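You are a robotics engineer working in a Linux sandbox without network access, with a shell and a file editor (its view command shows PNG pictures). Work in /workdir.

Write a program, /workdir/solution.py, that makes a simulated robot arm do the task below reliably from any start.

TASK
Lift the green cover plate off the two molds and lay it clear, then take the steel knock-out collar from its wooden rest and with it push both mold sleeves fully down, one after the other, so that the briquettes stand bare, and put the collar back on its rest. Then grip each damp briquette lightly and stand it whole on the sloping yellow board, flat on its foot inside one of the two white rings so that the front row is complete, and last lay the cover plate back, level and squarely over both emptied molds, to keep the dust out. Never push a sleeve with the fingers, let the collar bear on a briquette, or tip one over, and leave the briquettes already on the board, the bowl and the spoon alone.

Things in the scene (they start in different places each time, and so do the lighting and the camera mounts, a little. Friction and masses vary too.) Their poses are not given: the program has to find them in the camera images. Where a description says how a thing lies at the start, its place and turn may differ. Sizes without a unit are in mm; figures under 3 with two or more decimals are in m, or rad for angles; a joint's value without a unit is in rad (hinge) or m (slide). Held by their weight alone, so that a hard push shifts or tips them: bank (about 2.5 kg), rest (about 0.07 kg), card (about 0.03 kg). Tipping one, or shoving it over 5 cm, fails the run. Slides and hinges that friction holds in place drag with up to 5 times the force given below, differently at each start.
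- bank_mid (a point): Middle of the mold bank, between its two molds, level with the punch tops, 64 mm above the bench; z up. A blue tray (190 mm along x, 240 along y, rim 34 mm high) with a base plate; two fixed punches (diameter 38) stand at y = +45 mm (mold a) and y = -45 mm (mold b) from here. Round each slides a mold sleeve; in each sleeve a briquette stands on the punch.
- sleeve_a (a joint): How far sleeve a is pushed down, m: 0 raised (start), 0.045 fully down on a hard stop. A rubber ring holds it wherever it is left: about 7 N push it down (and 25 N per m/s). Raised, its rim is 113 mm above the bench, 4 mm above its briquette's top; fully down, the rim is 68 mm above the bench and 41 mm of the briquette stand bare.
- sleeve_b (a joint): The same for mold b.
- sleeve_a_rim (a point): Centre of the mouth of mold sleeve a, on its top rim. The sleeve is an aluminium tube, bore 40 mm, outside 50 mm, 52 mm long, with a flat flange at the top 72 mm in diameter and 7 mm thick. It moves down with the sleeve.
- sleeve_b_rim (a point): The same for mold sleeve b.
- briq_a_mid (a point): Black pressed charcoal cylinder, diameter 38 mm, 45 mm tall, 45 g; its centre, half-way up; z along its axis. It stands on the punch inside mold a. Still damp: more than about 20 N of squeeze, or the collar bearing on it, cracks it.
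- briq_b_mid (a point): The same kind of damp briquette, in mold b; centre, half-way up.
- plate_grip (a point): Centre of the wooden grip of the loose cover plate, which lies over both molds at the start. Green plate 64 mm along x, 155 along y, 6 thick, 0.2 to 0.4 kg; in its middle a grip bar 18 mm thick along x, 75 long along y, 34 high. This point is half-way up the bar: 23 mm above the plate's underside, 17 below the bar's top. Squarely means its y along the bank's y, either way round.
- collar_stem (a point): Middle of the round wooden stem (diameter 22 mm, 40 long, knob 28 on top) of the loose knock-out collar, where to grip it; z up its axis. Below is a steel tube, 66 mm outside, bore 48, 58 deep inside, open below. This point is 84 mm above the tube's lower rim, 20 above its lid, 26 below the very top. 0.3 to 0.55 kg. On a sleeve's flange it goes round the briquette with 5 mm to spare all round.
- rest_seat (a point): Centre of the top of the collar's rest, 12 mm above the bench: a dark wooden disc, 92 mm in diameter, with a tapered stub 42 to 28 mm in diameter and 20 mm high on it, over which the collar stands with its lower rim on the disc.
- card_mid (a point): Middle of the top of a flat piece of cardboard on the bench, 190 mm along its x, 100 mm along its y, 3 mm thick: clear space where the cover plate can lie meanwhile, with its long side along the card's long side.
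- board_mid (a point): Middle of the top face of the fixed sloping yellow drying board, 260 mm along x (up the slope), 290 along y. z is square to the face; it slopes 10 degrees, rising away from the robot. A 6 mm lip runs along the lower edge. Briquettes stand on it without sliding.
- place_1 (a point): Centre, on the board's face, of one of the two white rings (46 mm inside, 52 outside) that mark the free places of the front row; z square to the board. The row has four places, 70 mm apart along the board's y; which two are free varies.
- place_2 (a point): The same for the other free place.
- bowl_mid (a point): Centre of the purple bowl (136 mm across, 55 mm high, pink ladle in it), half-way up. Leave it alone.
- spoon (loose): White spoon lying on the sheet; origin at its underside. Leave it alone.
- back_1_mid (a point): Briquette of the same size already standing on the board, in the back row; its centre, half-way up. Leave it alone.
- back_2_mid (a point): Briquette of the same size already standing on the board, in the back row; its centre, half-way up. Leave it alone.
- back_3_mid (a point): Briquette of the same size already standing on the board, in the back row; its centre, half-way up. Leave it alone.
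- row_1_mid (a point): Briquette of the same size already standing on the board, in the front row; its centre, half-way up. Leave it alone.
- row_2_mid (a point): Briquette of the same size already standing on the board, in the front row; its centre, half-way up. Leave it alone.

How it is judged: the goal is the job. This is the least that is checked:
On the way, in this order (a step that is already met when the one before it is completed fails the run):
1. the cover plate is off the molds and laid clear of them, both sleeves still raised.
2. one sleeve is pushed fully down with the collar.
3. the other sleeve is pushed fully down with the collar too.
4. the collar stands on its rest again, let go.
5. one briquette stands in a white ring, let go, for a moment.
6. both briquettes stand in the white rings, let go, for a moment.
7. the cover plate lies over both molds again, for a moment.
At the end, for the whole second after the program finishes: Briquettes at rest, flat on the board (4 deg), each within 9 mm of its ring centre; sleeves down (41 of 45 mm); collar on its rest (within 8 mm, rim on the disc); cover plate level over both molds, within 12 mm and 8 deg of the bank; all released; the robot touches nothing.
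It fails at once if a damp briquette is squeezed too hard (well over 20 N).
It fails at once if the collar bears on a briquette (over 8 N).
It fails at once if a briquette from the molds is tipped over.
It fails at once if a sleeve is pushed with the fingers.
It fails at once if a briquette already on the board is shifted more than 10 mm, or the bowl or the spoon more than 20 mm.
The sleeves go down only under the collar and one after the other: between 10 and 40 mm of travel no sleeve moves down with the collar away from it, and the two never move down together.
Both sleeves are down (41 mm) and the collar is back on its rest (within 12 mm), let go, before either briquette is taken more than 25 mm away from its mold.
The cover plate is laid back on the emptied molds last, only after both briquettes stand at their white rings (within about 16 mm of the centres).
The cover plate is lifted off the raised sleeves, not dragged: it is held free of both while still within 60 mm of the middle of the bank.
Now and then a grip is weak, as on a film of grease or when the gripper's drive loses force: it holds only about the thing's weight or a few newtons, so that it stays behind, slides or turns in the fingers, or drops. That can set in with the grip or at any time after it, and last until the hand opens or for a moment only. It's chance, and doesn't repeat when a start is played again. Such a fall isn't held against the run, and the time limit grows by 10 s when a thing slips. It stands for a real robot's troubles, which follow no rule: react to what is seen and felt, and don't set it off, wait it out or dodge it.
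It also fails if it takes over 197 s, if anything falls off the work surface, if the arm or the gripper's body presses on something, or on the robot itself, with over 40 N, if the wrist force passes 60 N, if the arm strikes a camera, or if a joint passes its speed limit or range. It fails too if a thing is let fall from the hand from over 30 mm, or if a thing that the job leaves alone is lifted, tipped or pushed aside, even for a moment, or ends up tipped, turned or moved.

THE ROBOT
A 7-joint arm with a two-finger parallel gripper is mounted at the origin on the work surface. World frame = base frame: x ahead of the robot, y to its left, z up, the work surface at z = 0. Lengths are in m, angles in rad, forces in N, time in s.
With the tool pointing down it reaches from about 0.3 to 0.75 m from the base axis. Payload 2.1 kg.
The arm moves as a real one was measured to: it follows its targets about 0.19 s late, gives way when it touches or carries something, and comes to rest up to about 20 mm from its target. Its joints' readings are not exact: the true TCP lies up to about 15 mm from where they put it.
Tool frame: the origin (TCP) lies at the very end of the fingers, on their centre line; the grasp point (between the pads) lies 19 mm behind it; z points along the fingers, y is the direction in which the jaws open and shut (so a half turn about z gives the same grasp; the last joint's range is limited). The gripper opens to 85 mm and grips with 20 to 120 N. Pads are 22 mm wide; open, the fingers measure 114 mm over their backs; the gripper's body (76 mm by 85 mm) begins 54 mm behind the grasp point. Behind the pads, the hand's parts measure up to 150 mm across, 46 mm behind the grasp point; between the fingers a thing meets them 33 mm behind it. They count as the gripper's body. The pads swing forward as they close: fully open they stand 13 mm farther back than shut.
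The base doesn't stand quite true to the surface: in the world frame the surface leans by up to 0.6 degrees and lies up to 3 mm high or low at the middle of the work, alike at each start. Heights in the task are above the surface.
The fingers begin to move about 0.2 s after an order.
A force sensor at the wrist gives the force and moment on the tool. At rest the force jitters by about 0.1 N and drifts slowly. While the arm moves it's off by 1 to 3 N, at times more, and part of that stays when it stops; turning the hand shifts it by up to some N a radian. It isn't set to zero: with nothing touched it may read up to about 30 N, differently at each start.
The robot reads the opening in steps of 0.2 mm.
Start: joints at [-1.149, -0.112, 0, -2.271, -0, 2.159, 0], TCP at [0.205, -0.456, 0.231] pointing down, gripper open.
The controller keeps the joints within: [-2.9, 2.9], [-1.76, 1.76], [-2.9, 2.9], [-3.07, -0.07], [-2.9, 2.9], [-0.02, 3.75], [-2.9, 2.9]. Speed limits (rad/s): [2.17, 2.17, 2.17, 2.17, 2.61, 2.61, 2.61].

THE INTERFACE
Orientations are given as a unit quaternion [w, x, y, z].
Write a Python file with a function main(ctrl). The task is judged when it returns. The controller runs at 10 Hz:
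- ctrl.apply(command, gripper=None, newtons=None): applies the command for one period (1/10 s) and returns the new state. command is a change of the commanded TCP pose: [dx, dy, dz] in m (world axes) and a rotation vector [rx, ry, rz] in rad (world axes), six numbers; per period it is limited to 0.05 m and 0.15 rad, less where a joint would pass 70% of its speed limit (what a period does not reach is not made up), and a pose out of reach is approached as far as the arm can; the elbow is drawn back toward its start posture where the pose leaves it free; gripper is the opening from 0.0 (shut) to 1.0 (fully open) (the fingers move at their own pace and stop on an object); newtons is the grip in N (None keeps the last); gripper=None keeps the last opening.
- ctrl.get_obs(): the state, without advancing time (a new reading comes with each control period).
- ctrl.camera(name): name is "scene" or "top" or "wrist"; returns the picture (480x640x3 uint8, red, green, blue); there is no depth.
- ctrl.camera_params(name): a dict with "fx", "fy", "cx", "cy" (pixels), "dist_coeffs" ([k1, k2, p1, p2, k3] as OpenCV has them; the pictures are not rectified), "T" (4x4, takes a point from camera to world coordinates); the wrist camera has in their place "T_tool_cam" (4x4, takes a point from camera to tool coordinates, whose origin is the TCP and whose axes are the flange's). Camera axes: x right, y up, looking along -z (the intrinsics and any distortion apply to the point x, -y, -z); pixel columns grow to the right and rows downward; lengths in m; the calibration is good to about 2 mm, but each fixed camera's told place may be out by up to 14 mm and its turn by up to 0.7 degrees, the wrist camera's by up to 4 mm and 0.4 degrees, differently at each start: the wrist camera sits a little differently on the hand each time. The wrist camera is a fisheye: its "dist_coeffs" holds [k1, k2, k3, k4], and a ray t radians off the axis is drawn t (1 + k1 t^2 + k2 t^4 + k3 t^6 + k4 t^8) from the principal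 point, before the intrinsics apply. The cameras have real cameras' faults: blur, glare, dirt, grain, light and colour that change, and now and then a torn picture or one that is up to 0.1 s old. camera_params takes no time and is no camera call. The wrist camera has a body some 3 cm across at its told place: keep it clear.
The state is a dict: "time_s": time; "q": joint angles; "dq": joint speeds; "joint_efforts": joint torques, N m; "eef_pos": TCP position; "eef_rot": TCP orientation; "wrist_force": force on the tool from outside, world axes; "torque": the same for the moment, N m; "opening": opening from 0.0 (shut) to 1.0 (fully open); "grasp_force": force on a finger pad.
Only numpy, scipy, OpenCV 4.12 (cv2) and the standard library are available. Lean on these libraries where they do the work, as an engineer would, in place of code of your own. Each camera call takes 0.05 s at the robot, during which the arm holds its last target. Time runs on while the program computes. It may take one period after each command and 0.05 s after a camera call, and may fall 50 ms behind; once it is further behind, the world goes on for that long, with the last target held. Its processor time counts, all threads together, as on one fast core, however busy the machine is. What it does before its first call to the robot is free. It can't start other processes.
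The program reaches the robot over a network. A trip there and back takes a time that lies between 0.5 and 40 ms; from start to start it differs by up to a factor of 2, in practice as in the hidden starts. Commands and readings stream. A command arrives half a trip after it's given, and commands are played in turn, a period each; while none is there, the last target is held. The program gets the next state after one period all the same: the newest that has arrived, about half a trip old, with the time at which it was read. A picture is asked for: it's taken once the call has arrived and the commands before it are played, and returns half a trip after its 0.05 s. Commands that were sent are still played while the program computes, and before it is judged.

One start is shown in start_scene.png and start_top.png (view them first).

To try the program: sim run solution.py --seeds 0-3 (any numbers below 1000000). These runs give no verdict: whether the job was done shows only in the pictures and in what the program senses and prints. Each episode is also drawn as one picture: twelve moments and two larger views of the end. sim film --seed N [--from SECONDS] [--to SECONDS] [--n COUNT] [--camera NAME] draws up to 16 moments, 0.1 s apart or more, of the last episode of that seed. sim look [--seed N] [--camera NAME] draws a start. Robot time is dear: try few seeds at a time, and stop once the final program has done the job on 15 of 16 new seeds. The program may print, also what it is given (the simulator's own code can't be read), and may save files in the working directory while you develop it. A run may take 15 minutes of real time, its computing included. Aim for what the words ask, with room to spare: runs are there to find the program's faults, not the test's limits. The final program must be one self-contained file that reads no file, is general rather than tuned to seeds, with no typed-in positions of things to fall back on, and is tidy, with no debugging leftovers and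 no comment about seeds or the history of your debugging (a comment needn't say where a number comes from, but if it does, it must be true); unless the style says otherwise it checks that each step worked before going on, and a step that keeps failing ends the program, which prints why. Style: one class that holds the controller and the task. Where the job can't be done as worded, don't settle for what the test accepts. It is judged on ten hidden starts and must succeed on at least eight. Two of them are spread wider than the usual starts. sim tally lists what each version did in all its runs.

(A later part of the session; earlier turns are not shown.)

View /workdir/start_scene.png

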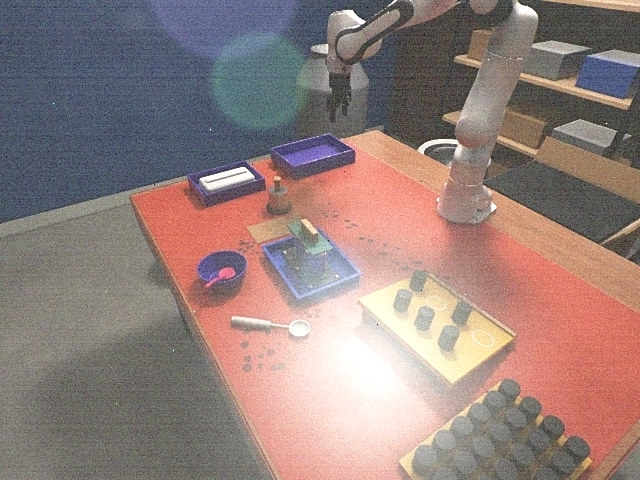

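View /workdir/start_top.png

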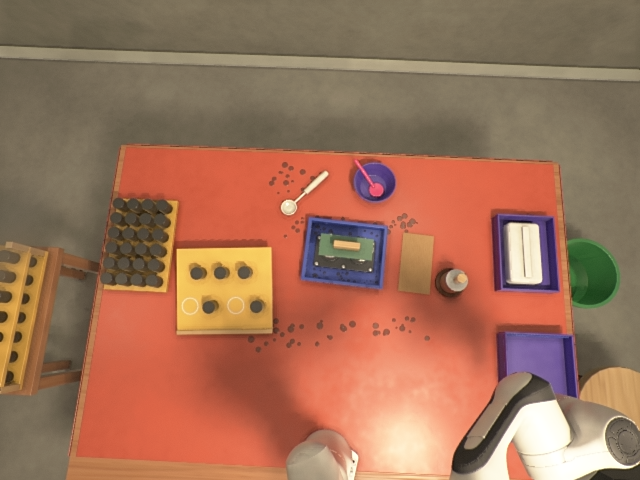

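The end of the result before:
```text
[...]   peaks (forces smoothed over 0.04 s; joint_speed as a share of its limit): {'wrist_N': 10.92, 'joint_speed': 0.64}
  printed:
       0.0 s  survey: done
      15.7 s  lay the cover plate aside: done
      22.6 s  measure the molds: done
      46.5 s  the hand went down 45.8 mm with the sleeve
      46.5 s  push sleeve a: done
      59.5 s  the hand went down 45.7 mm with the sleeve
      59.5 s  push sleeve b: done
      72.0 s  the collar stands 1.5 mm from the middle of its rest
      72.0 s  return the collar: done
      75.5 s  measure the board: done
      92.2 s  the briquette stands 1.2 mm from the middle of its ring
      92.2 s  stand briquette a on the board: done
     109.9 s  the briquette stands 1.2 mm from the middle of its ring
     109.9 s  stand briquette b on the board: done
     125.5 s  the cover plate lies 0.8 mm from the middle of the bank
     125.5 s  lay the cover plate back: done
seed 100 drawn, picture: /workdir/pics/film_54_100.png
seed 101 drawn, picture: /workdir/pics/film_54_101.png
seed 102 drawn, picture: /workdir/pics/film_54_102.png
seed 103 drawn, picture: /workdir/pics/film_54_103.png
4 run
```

```bash
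cd /workdir && cat > ends.py <<'E'
import sys,glob,cv2,numpy as np
R=[]
for s in sys.argv[1:]:
    f=max(glob.glob(f'pics/film_*_{s}.png'),key=lambda f:int(f.split('_')[1]));im=cv2.imread(f)[675:]
    r=np.hstack([im[:,:600],cv2.resize(im[110:335,720:1050],(660,450),interpolation=2)]);cv2.putText(r,s,(610,40),0,1,(0,255,255),2);R.append(r)
cv2.imwrite('m2.png',np.vstack(R))
E
python3 ends.py 100 101 102 103
```

View /workdir/m2.png

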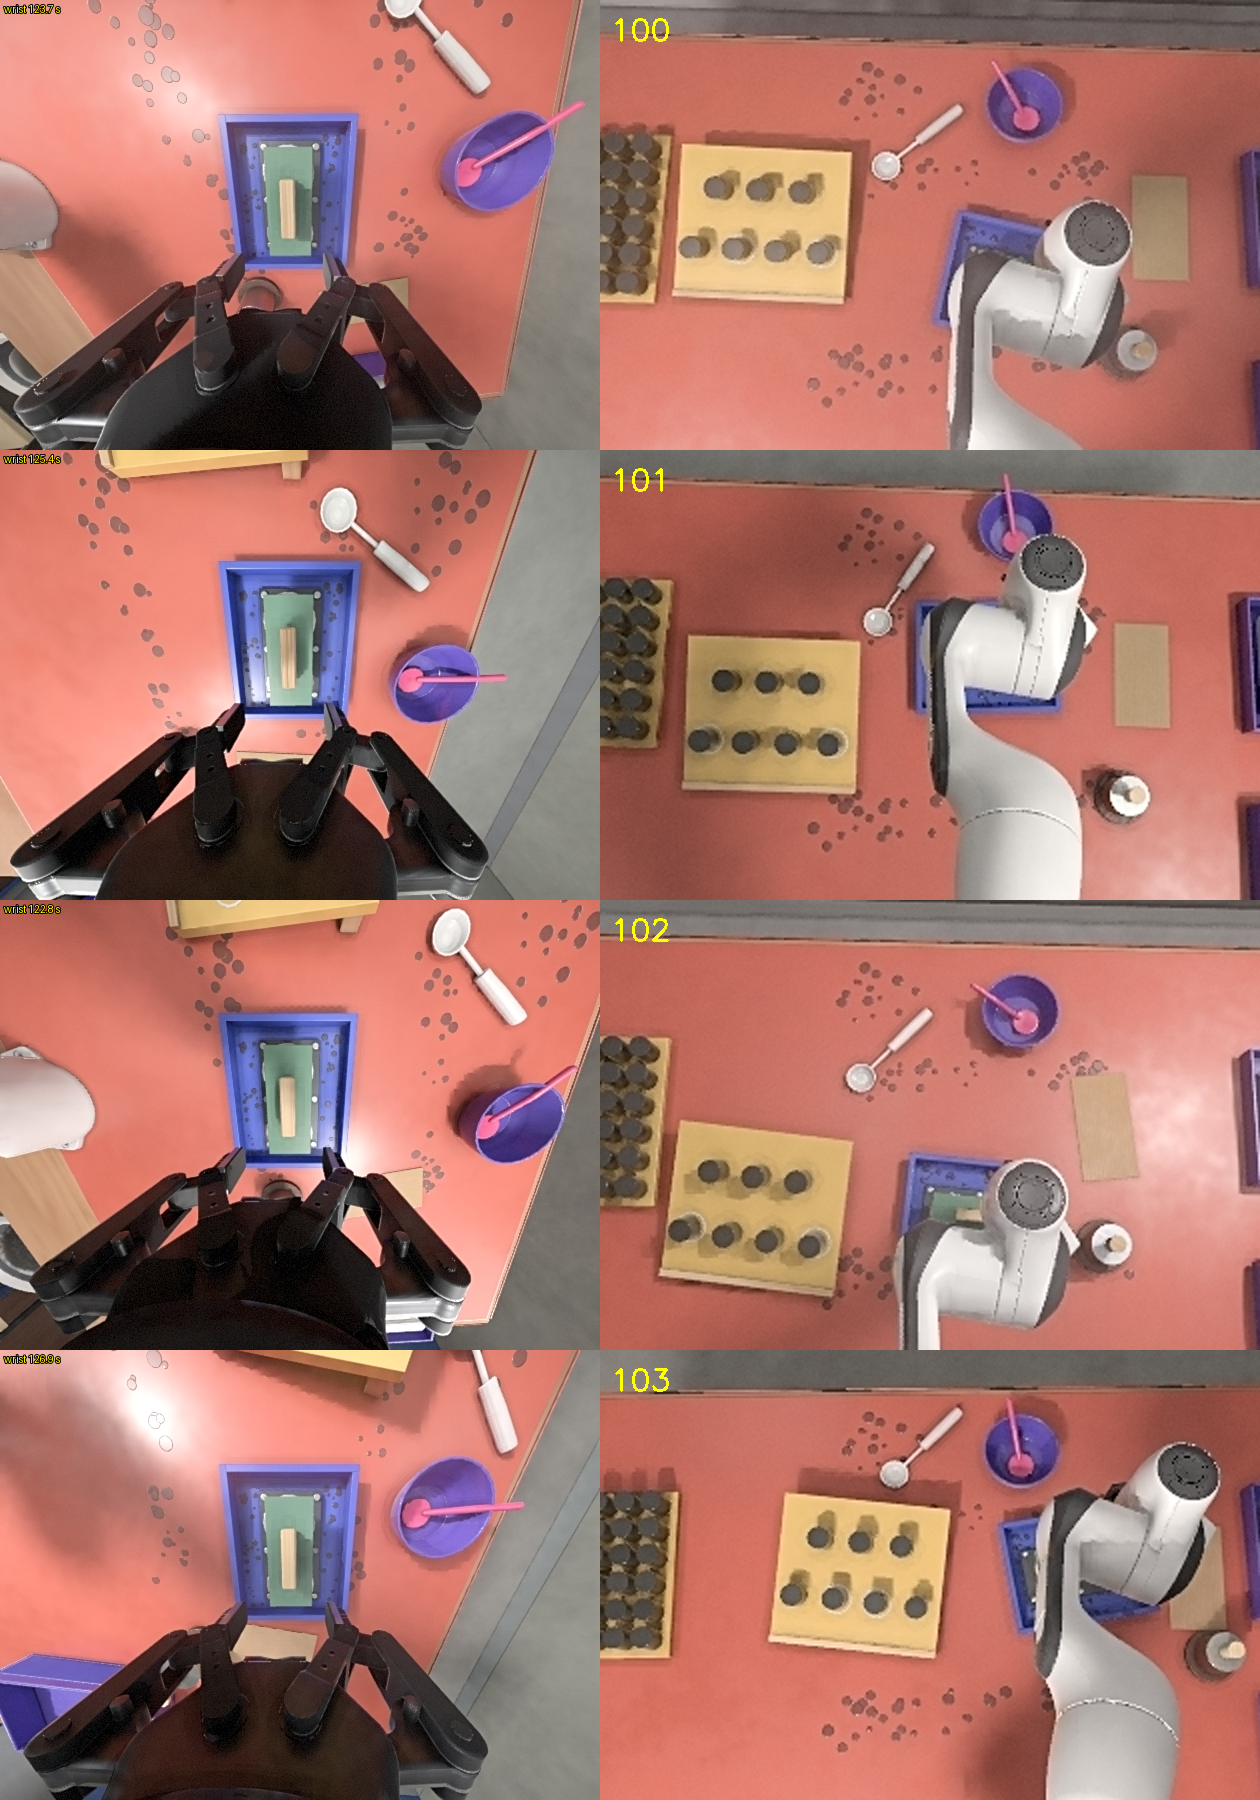

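```bash
cd /workdir && sim run solution.py --seeds 104-107 > f2.txt 2>&1; grep -v ": done" f2.txt; python3 ends.py 104 105 106 107
```

View /workdir/m2.png

```text
seed 104: ran (124.37 s, 2.78 s of it while the program computed)
  peaks (forces smoothed over 0.04 s; joint_speed as a share of its limit): {'wrist_N': 12.08, 'joint_speed': 0.67}
  printed:
      46.1 s  the hand went down 48.0 mm with the sleeve
      58.0 s  the hand went down 48.0 mm with the sleeve
      69.2 s  the collar stands 0.8 mm from the middle of its rest
      89.3 s  the briquette stands 0.6 mm from the middle of its ring
     106.9 s  the briquette stands 1.1 mm from the middle of its ring
     123.0 s  the cover plate lies 1.5 mm from the middle of the bank
seed 105: ran (121.97 s, 1.41 s of it while the program computed)
  peaks (forces smoothed over 0.04 s; joint_speed as a share of its limit): {'wrist_N': 10.09, 'joint_speed': 0.65}
  printed:
      43.7 s  the hand went down 48.3 mm with the sleeve
      56.6 s  the hand went down 45.5 mm with the sleeve
      67.3 s  the collar stands 0.8 mm from the middle of its rest
      86.9 s  the briquette stands 1.7 mm from the middle of its ring
     104.8 s  the briquette stands 1.9 mm from the middle of its ring
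     120.6 s  the cover plate lies 0.8 mm from the middle of the bank
seed 106: ran (123.47 s, 2.8 s of it while the program computed)
  peaks (forces smoothed over 0.04 s; joint_speed as a share of its limit): {'wrist_N': 9.7, 'joint_speed': 0.7}
  printed:
      45.7 s  the hand went down 45.5 mm with the sleeve
      58.2 s  the hand went down 45.7 mm with the sleeve
      70.0 s  the collar stands 1.0 mm from the middle of its rest
      89.3 s  the briquette stands 1.0 mm from the middle of its ring
     106.1 s  the briquette stands 1.7 mm from the middle of its ring
     121.9 s  the cover plate lies 1.3 mm from the middle of the bank
seed 107: ran (124.15 s, 1.68 s of it while the program computed)
  peaks (forces smoothed over 0.04 s; joint_speed as a share of its limit): {'wrist_N': 11.52, 'joint_speed': 0.67}
  printed:
      45.4 s  the hand went down 46.0 mm with the sleeve
      57.3 s  the hand went down 45.8 mm with the sleeve
      70.2 s  the collar stands 1.0 mm from the middle of its rest
      90.8 s  the briquette stands 0.3 mm from the middle of its ring
     107.6 s  the briquette stands 0.5 mm from the middle of its ring
     122.8 s  the cover plate lies 0.6 mm from the middle of the bank
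seed 104 drawn, picture: /workdir/pics/film_58_104.png
seed 105 drawn, picture: /workdir/pics/film_58_105.png
seed 106 drawn, picture: /workdir/pics/film_58_106.png
seed 107 drawn, picture: /workdir/pics/film_58_107.png
4 run
```

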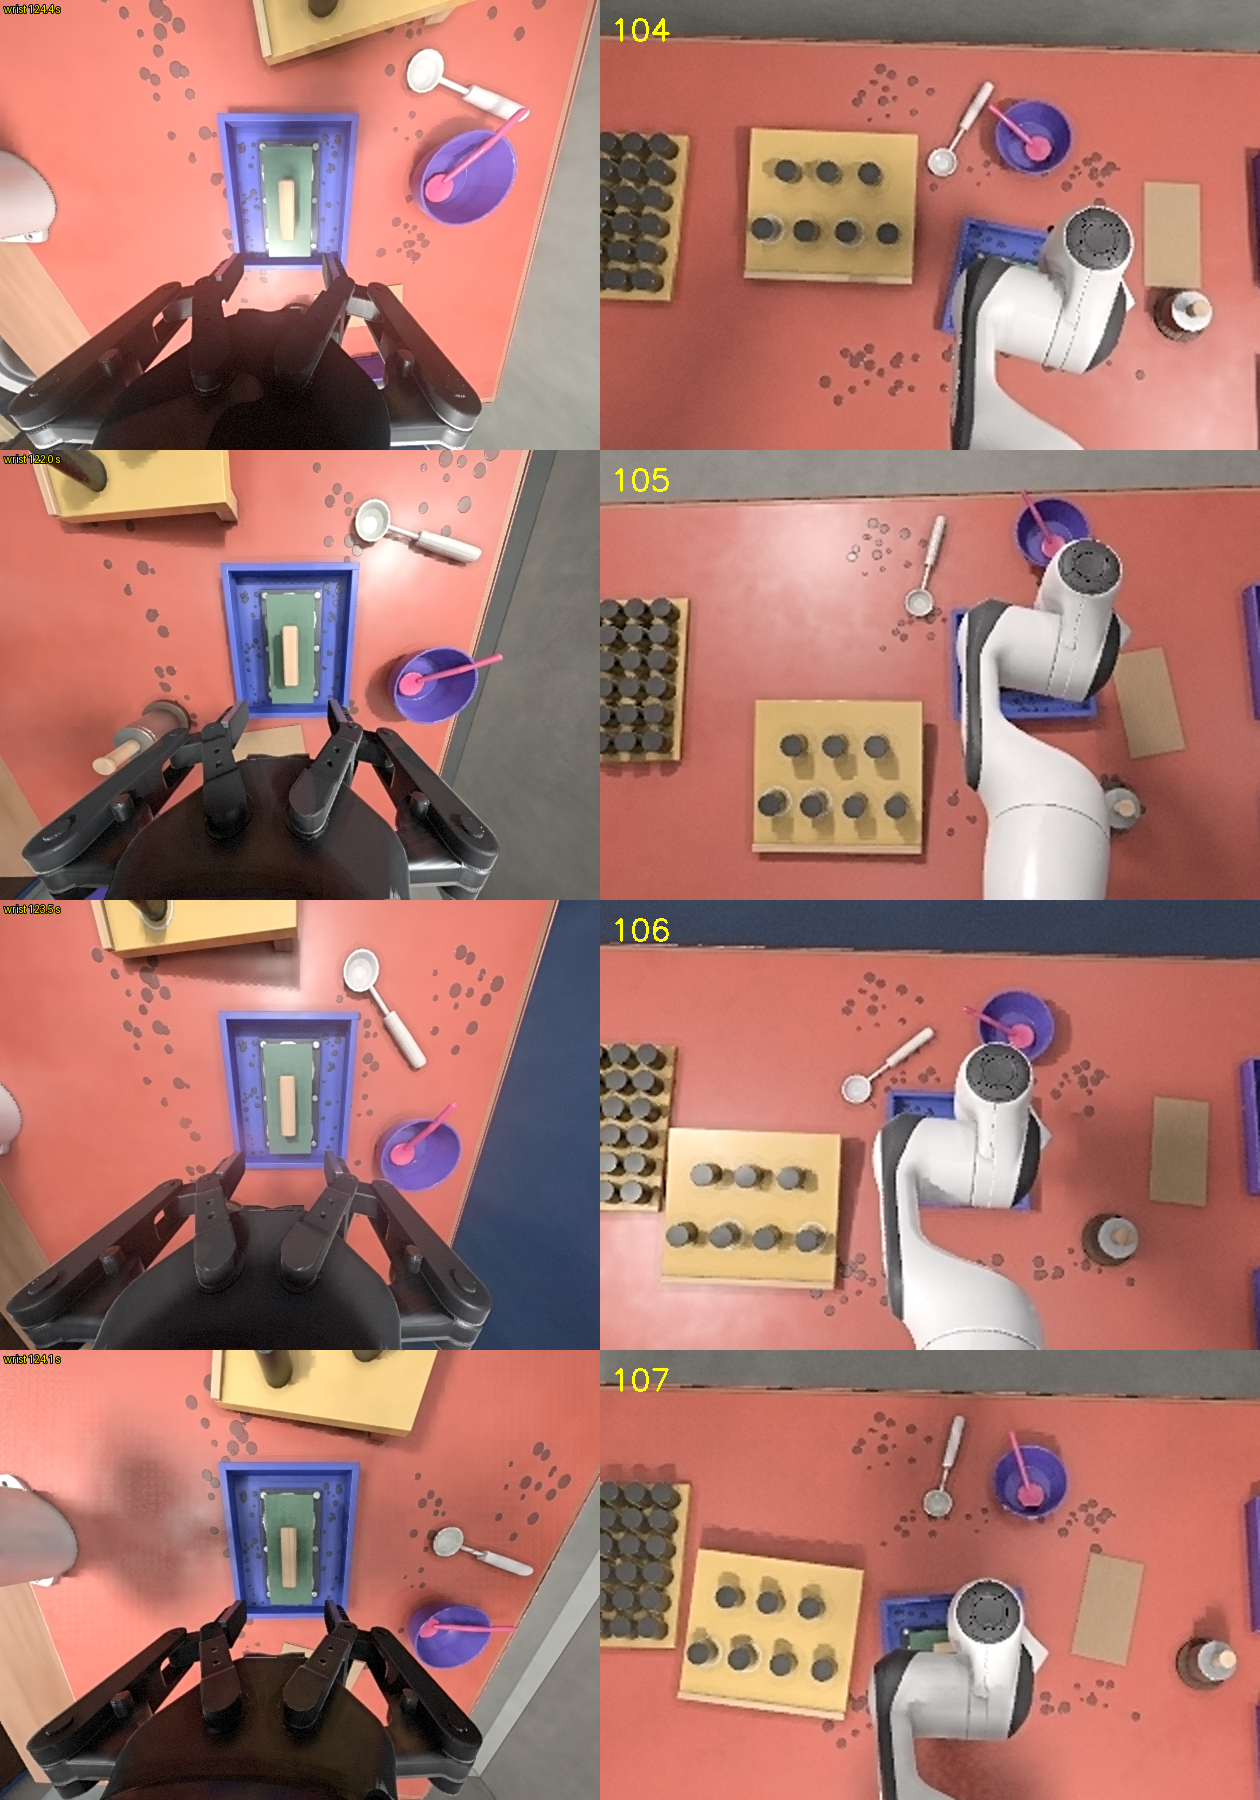

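```bash
cd /workdir && sim run solution.py --seeds 108-111 > f3.txt 2>&1; grep -v ": done" f3.txt; python3 ends.py 108 109 110 111
```

View /workdir/m2.png

```text
seed 108: ran (121.14 s, 3.96 s of it while the program computed)
  peaks (forces smoothed over 0.04 s; joint_speed as a share of its limit): {'wrist_N': 12.02, 'joint_speed': 0.7}
  printed:
      43.5 s  the hand went down 46.0 mm with the sleeve
      55.5 s  the hand went down 45.8 mm with the sleeve
      66.3 s  the collar stands 1.0 mm from the middle of its rest
      86.8 s  the briquette stands 1.9 mm from the middle of its ring
     104.5 s  the briquette stands 1.7 mm from the middle of its ring
     119.8 s  the cover plate lies 1.1 mm from the middle of the bank
seed 109: ran (125.87 s, 2.62 s of it while the program computed)
  peaks (forces smoothed over 0.04 s; joint_speed as a share of its limit): {'wrist_N': 12.06, 'joint_speed': 0.69}
  printed:
      46.8 s  the hand went down 45.8 mm with the sleeve
      58.4 s  the hand went down 45.7 mm with the sleeve
      70.8 s  the collar stands 0.9 mm from the middle of its rest
      91.6 s  the briquette stands 1.3 mm from the middle of its ring
     109.0 s  the briquette stands 1.4 mm from the middle of its ring
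     124.5 s  the cover plate lies 2.7 mm from the middle of the bank
seed 110: ran (128.3 s, 2.69 s of it while the program computed)
  peaks (forces smoothed over 0.04 s; joint_speed as a share of its limit): {'wrist_N': 10.25, 'joint_speed': 0.71}
  printed:
      50.4 s  the hand went down 45.9 mm with the sleeve
      62.8 s  the hand went down 45.8 mm with the sleeve
      75.4 s  the collar stands 1.8 mm from the middle of its rest
      93.9 s  the briquette stands 1.5 mm from the middle of its ring
     110.8 s  the briquette stands 2.3 mm from the middle of its ring
     127.0 s  the cover plate lies 2.0 mm from the middle of the bank
seed 111: ran (121.75 s, 2.39 s of it while the program computed)
  peaks (forces smoothed over 0.04 s; joint_speed as a share of its limit): {'wrist_N': 12.04, 'joint_speed': 0.67}
  printed:
      44.8 s  the hand went down 45.6 mm with the sleeve
      56.4 s  the hand went down 45.6 mm with the sleeve
      67.2 s  the collar stands 1.7 mm from the middle of its rest
      87.7 s  the briquette stands 1.3 mm from the middle of its ring
     105.3 s  the briquette stands 1.1 mm from the middle of its ring
     120.4 s  the cover plate lies 2.7 mm from the middle of the bank
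seed 108 drawn, picture: /workdir/pics/film_62_108.png
seed 109 drawn, picture: /workdir/pics/film_62_109.png
seed 110 drawn, picture: /workdir/pics/film_62_110.png
seed 111 drawn, picture: /workdir/pics/film_62_111.png
4 run
```

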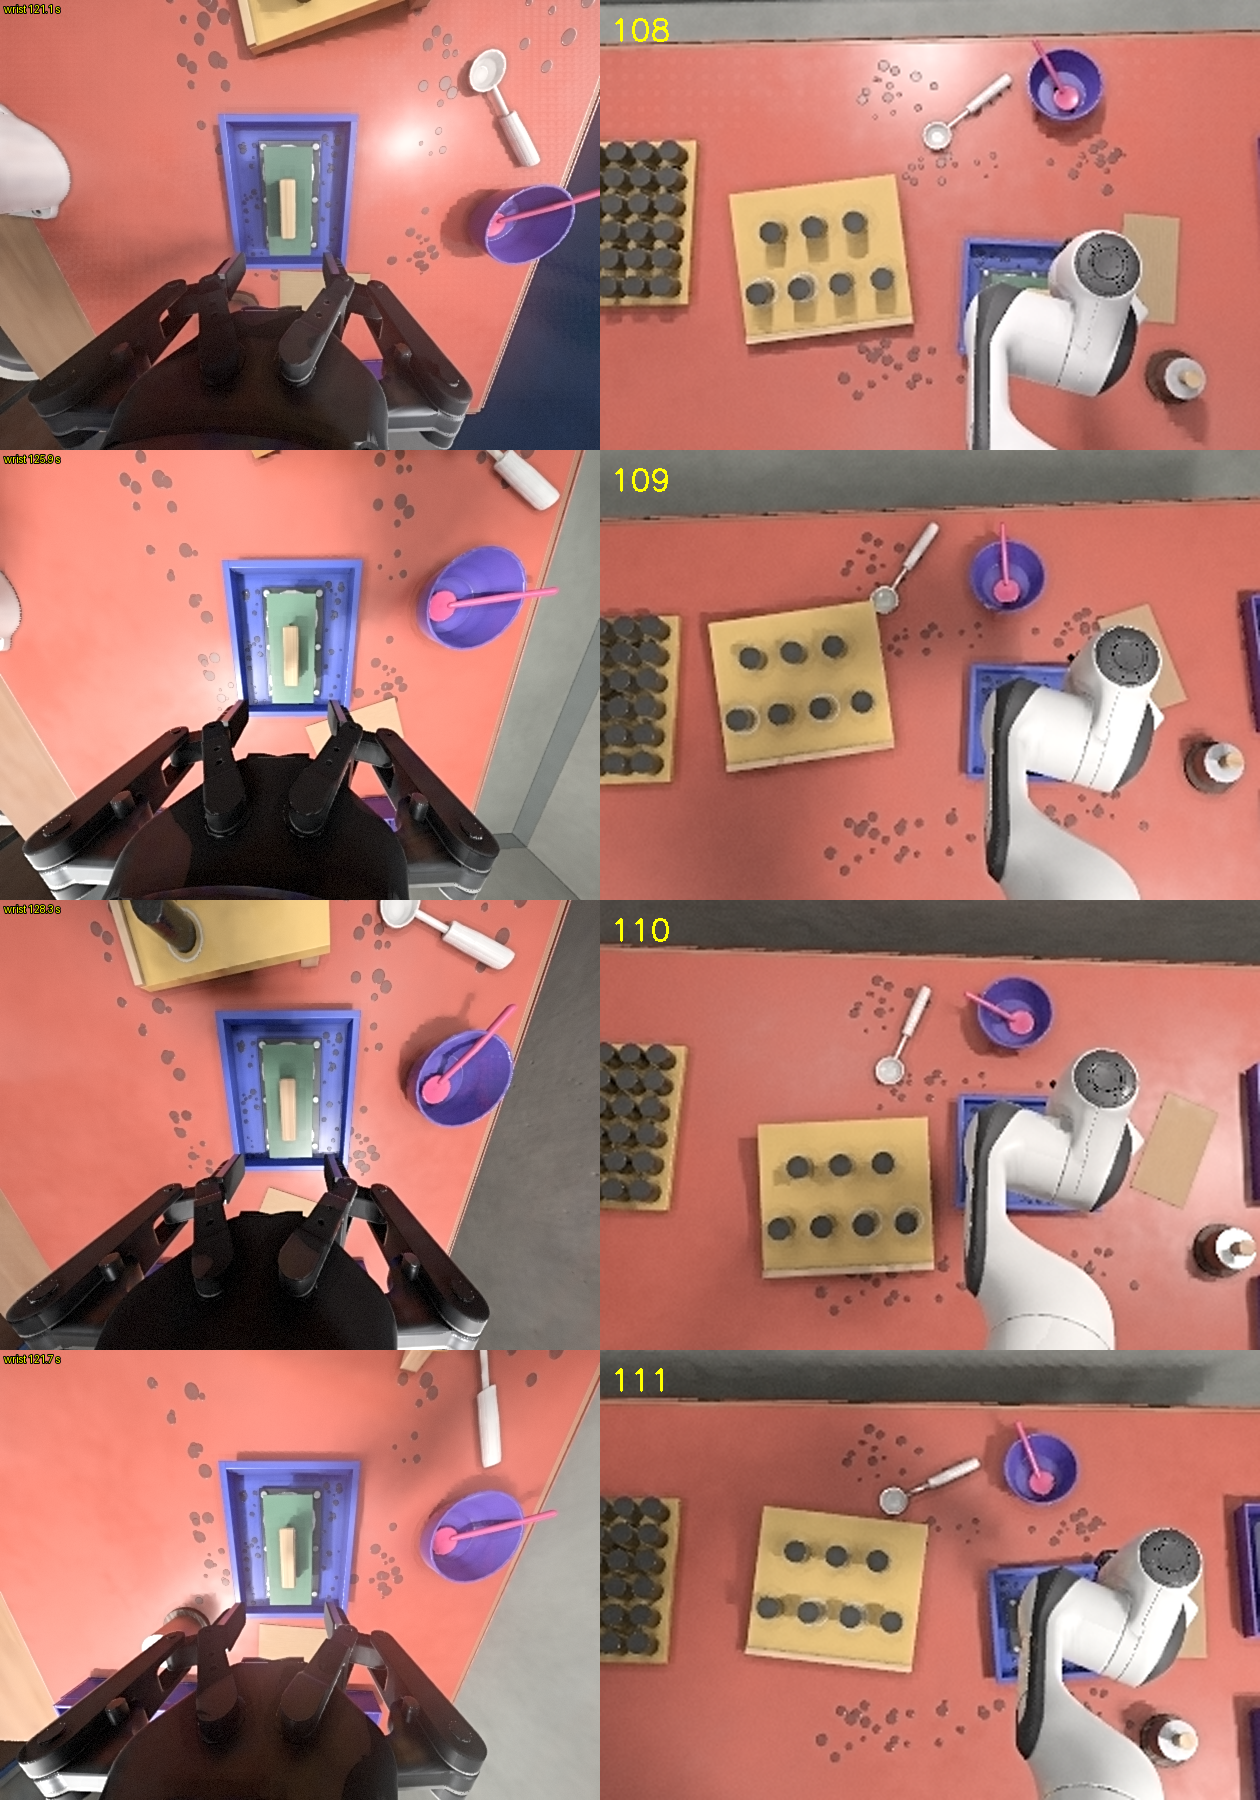

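```bash
cd /workdir && sim run solution.py --seeds 112-115 > f4.txt 2>&1; grep -v ": done" f4.txt; python3 ends.py 112 113 114 115; sim tally | tail -4
```

View /workdir/m2.png

```text
seed 112: ran (125.03 s, 2.96 s of it while the program computed)
  peaks (forces smoothed over 0.04 s; joint_speed as a share of its limit): {'wrist_N': 11.3, 'joint_speed': 0.67}
  printed:
      45.3 s  the hand went down 45.8 mm with the sleeve
      58.0 s  the hand went down 45.7 mm with the sleeve
      69.9 s  the collar stands 1.1 mm from the middle of its rest
      90.7 s  the briquette stands 1.2 mm from the middle of its ring
     108.2 s  the briquette stands 1.7 mm from the middle of its ring
     123.7 s  the cover plate lies 1.4 mm from the middle of the bank
seed 113: ran (119.89 s, 2.32 s of it while the program computed)
  peaks (forces smoothed over 0.04 s; joint_speed as a share of its limit): {'wrist_N': 12.39, 'joint_speed': 0.68}
  printed:
      44.0 s  the hand went down 46.0 mm with the sleeve
      56.1 s  the hand went down 45.8 mm with the sleeve
      67.6 s  the collar stands 1.3 mm from the middle of its rest
      87.7 s  the briquette stands 0.7 mm from the middle of its ring
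     104.1 s  the briquette stands 1.1 mm from the middle of its ring
     118.6 s  the cover plate lies 1.0 mm from the middle of the bank
seed 114: ran (123.41 s, 2.96 s of it while the program computed)
  peaks (forces smoothed over 0.04 s; joint_speed as a share of its limit): {'wrist_N': 12.05, 'joint_speed': 0.7}
  printed:
      44.7 s  the hand went down 46.0 mm with the sleeve
      56.7 s  the hand went down 45.8 mm with the sleeve
      69.0 s  the collar stands 0.8 mm from the middle of its rest
      88.5 s  the briquette stands 1.8 mm from the middle of its ring
     106.5 s  the briquette stands 2.1 mm from the middle of its ring
     122.0 s  the cover plate lies 1.2 mm from the middle of the bank
seed 115: ran (122.78 s, 3.53 s of it while the program computed)
  peaks (forces smoothed over 0.04 s; joint_speed as a share of its limit): {'wrist_N': 11.35, 'joint_speed': 0.68}
  printed:
      44.3 s  the hand went down 45.8 mm with the sleeve
      57.5 s  the hand went down 45.5 mm with the sleeve
      69.7 s  the collar stands 1.2 mm from the middle of its rest
      89.2 s  the briquette stands 1.8 mm from the middle of its ring
     106.3 s  the briquette stands 1.3 mm from the middle of its ring
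     121.4 s  the cover plate lies 1.0 mm from the middle of the bank
seed 112 drawn, picture: /workdir/pics/film_66_112.png
seed 113 drawn, picture: /workdir/pics/film_66_113.png
seed 114 drawn, picture: /workdir/pics/film_66_114.png
seed 115 drawn, picture: /workdir/pics/film_66_115.png
4 run
version 11, e7.py: 4 runs, on seeds 5,7,12,14; peak wrist force 37 N, highest fall 110 mm, largest shift of a thing to be left alone 7 mm
version 12, e7.py: 4 runs, on seeds 5,7,12,14; peak wrist force 34 N, highest fall 66 mm, largest shift of a thing to be left alone 0 mm
version 13, e7.py: 4 runs, on seeds 5,7,12,14; peak wrist force 34 N, highest fall 8 mm, largest shift of a thing to be left alone 0 mm
version 14, solution.py as it stands: 16 runs, on seeds 100-115; peak wrist force 12 N, highest fall 0 mm, largest shift of a thing to be left alone 0 mm
```

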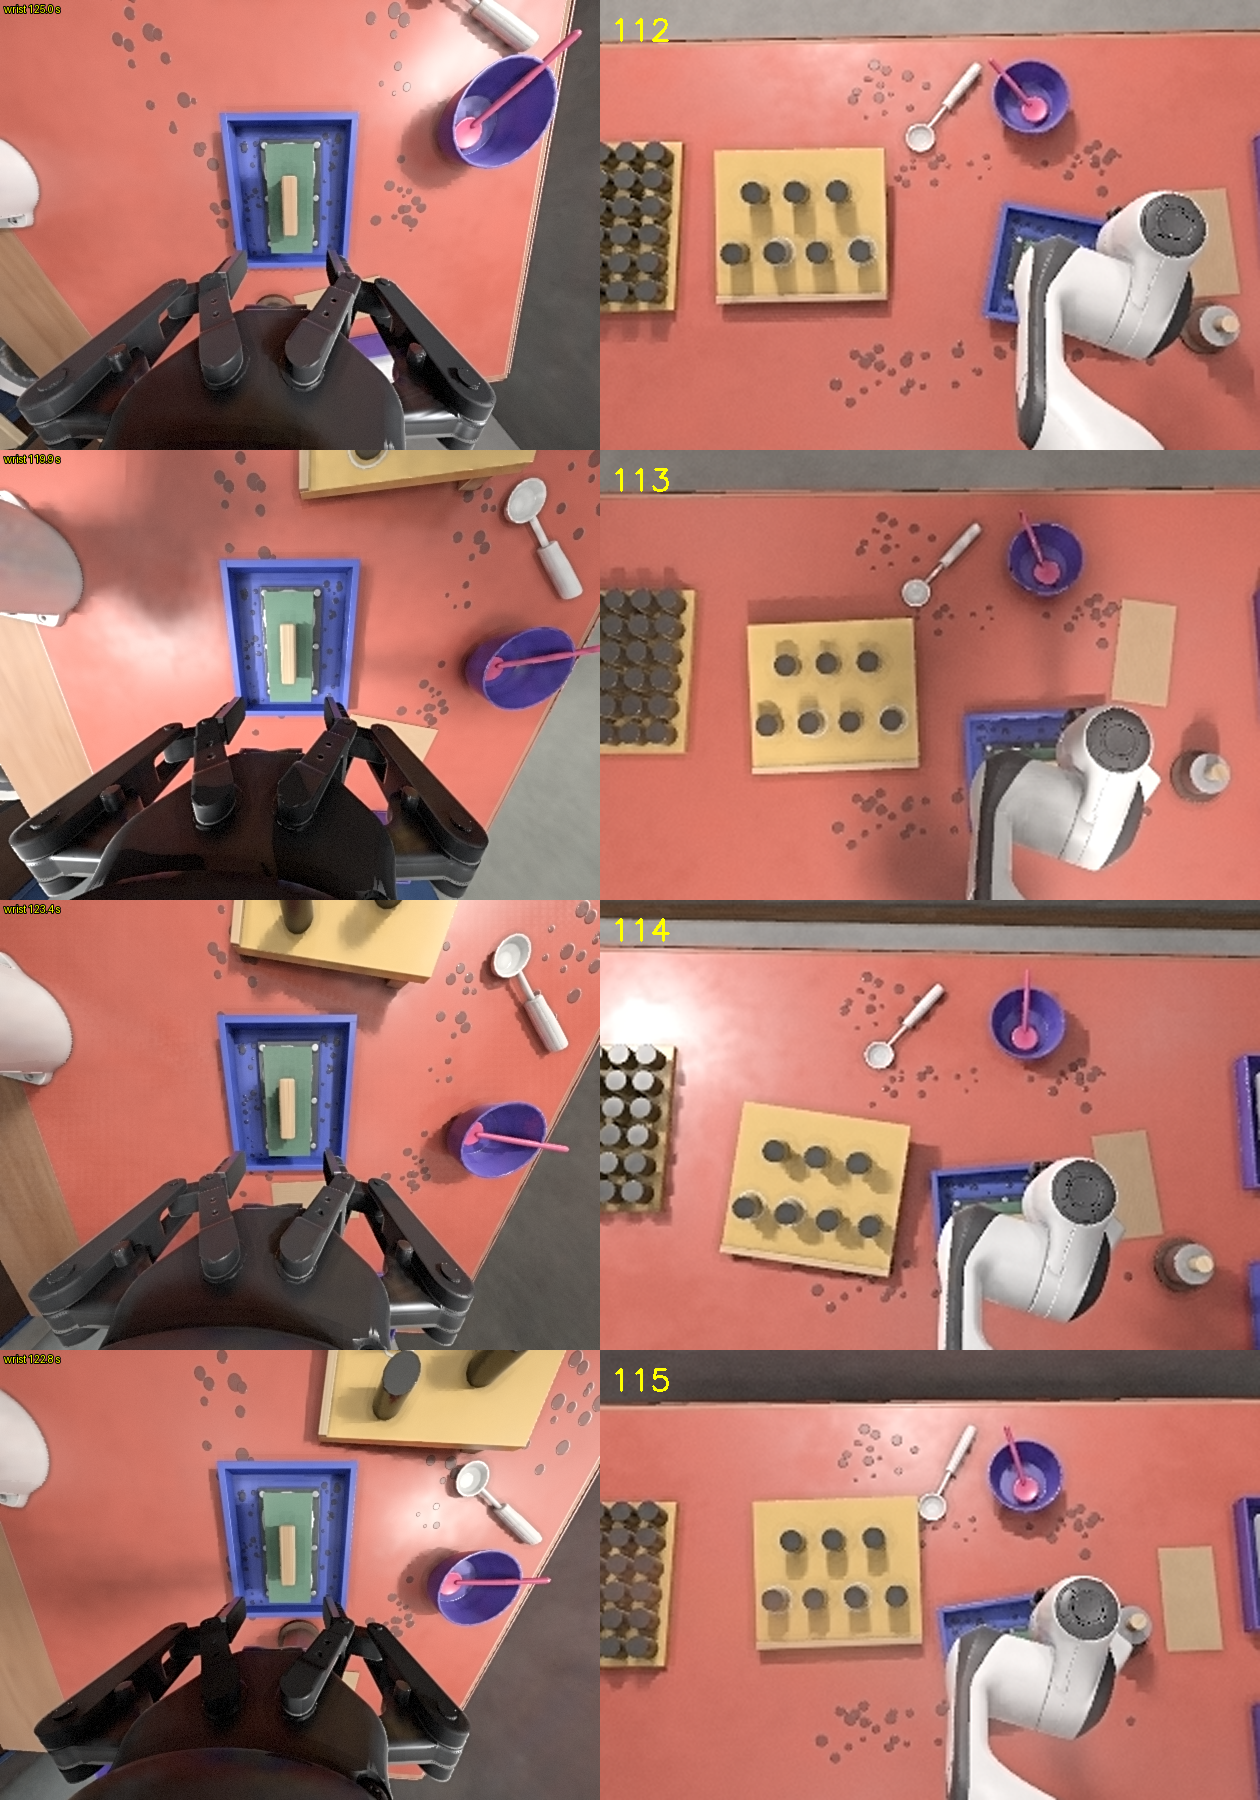

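```bash
cd /workdir && grep -n -i "seed\|debug\|pickle\|open(\|todo\|^import\|^from\|^class" solution.py; cat f[1-4].txt | grep -c "lay the cover plate back: done"; cat f[1-4].txt | grep -ci "slipped\|weak\|shifted\|stopped\|hard to see"
```

```text
7:from collections import deque
8:from itertools import product
9:from types import SimpleNamespace
11:import cv2
12:import numpy as np
13:from scipy.optimize import least_squares
14:from scipy.spatial.transform import Rotation
411:class BriquetteJob:
16
0
```

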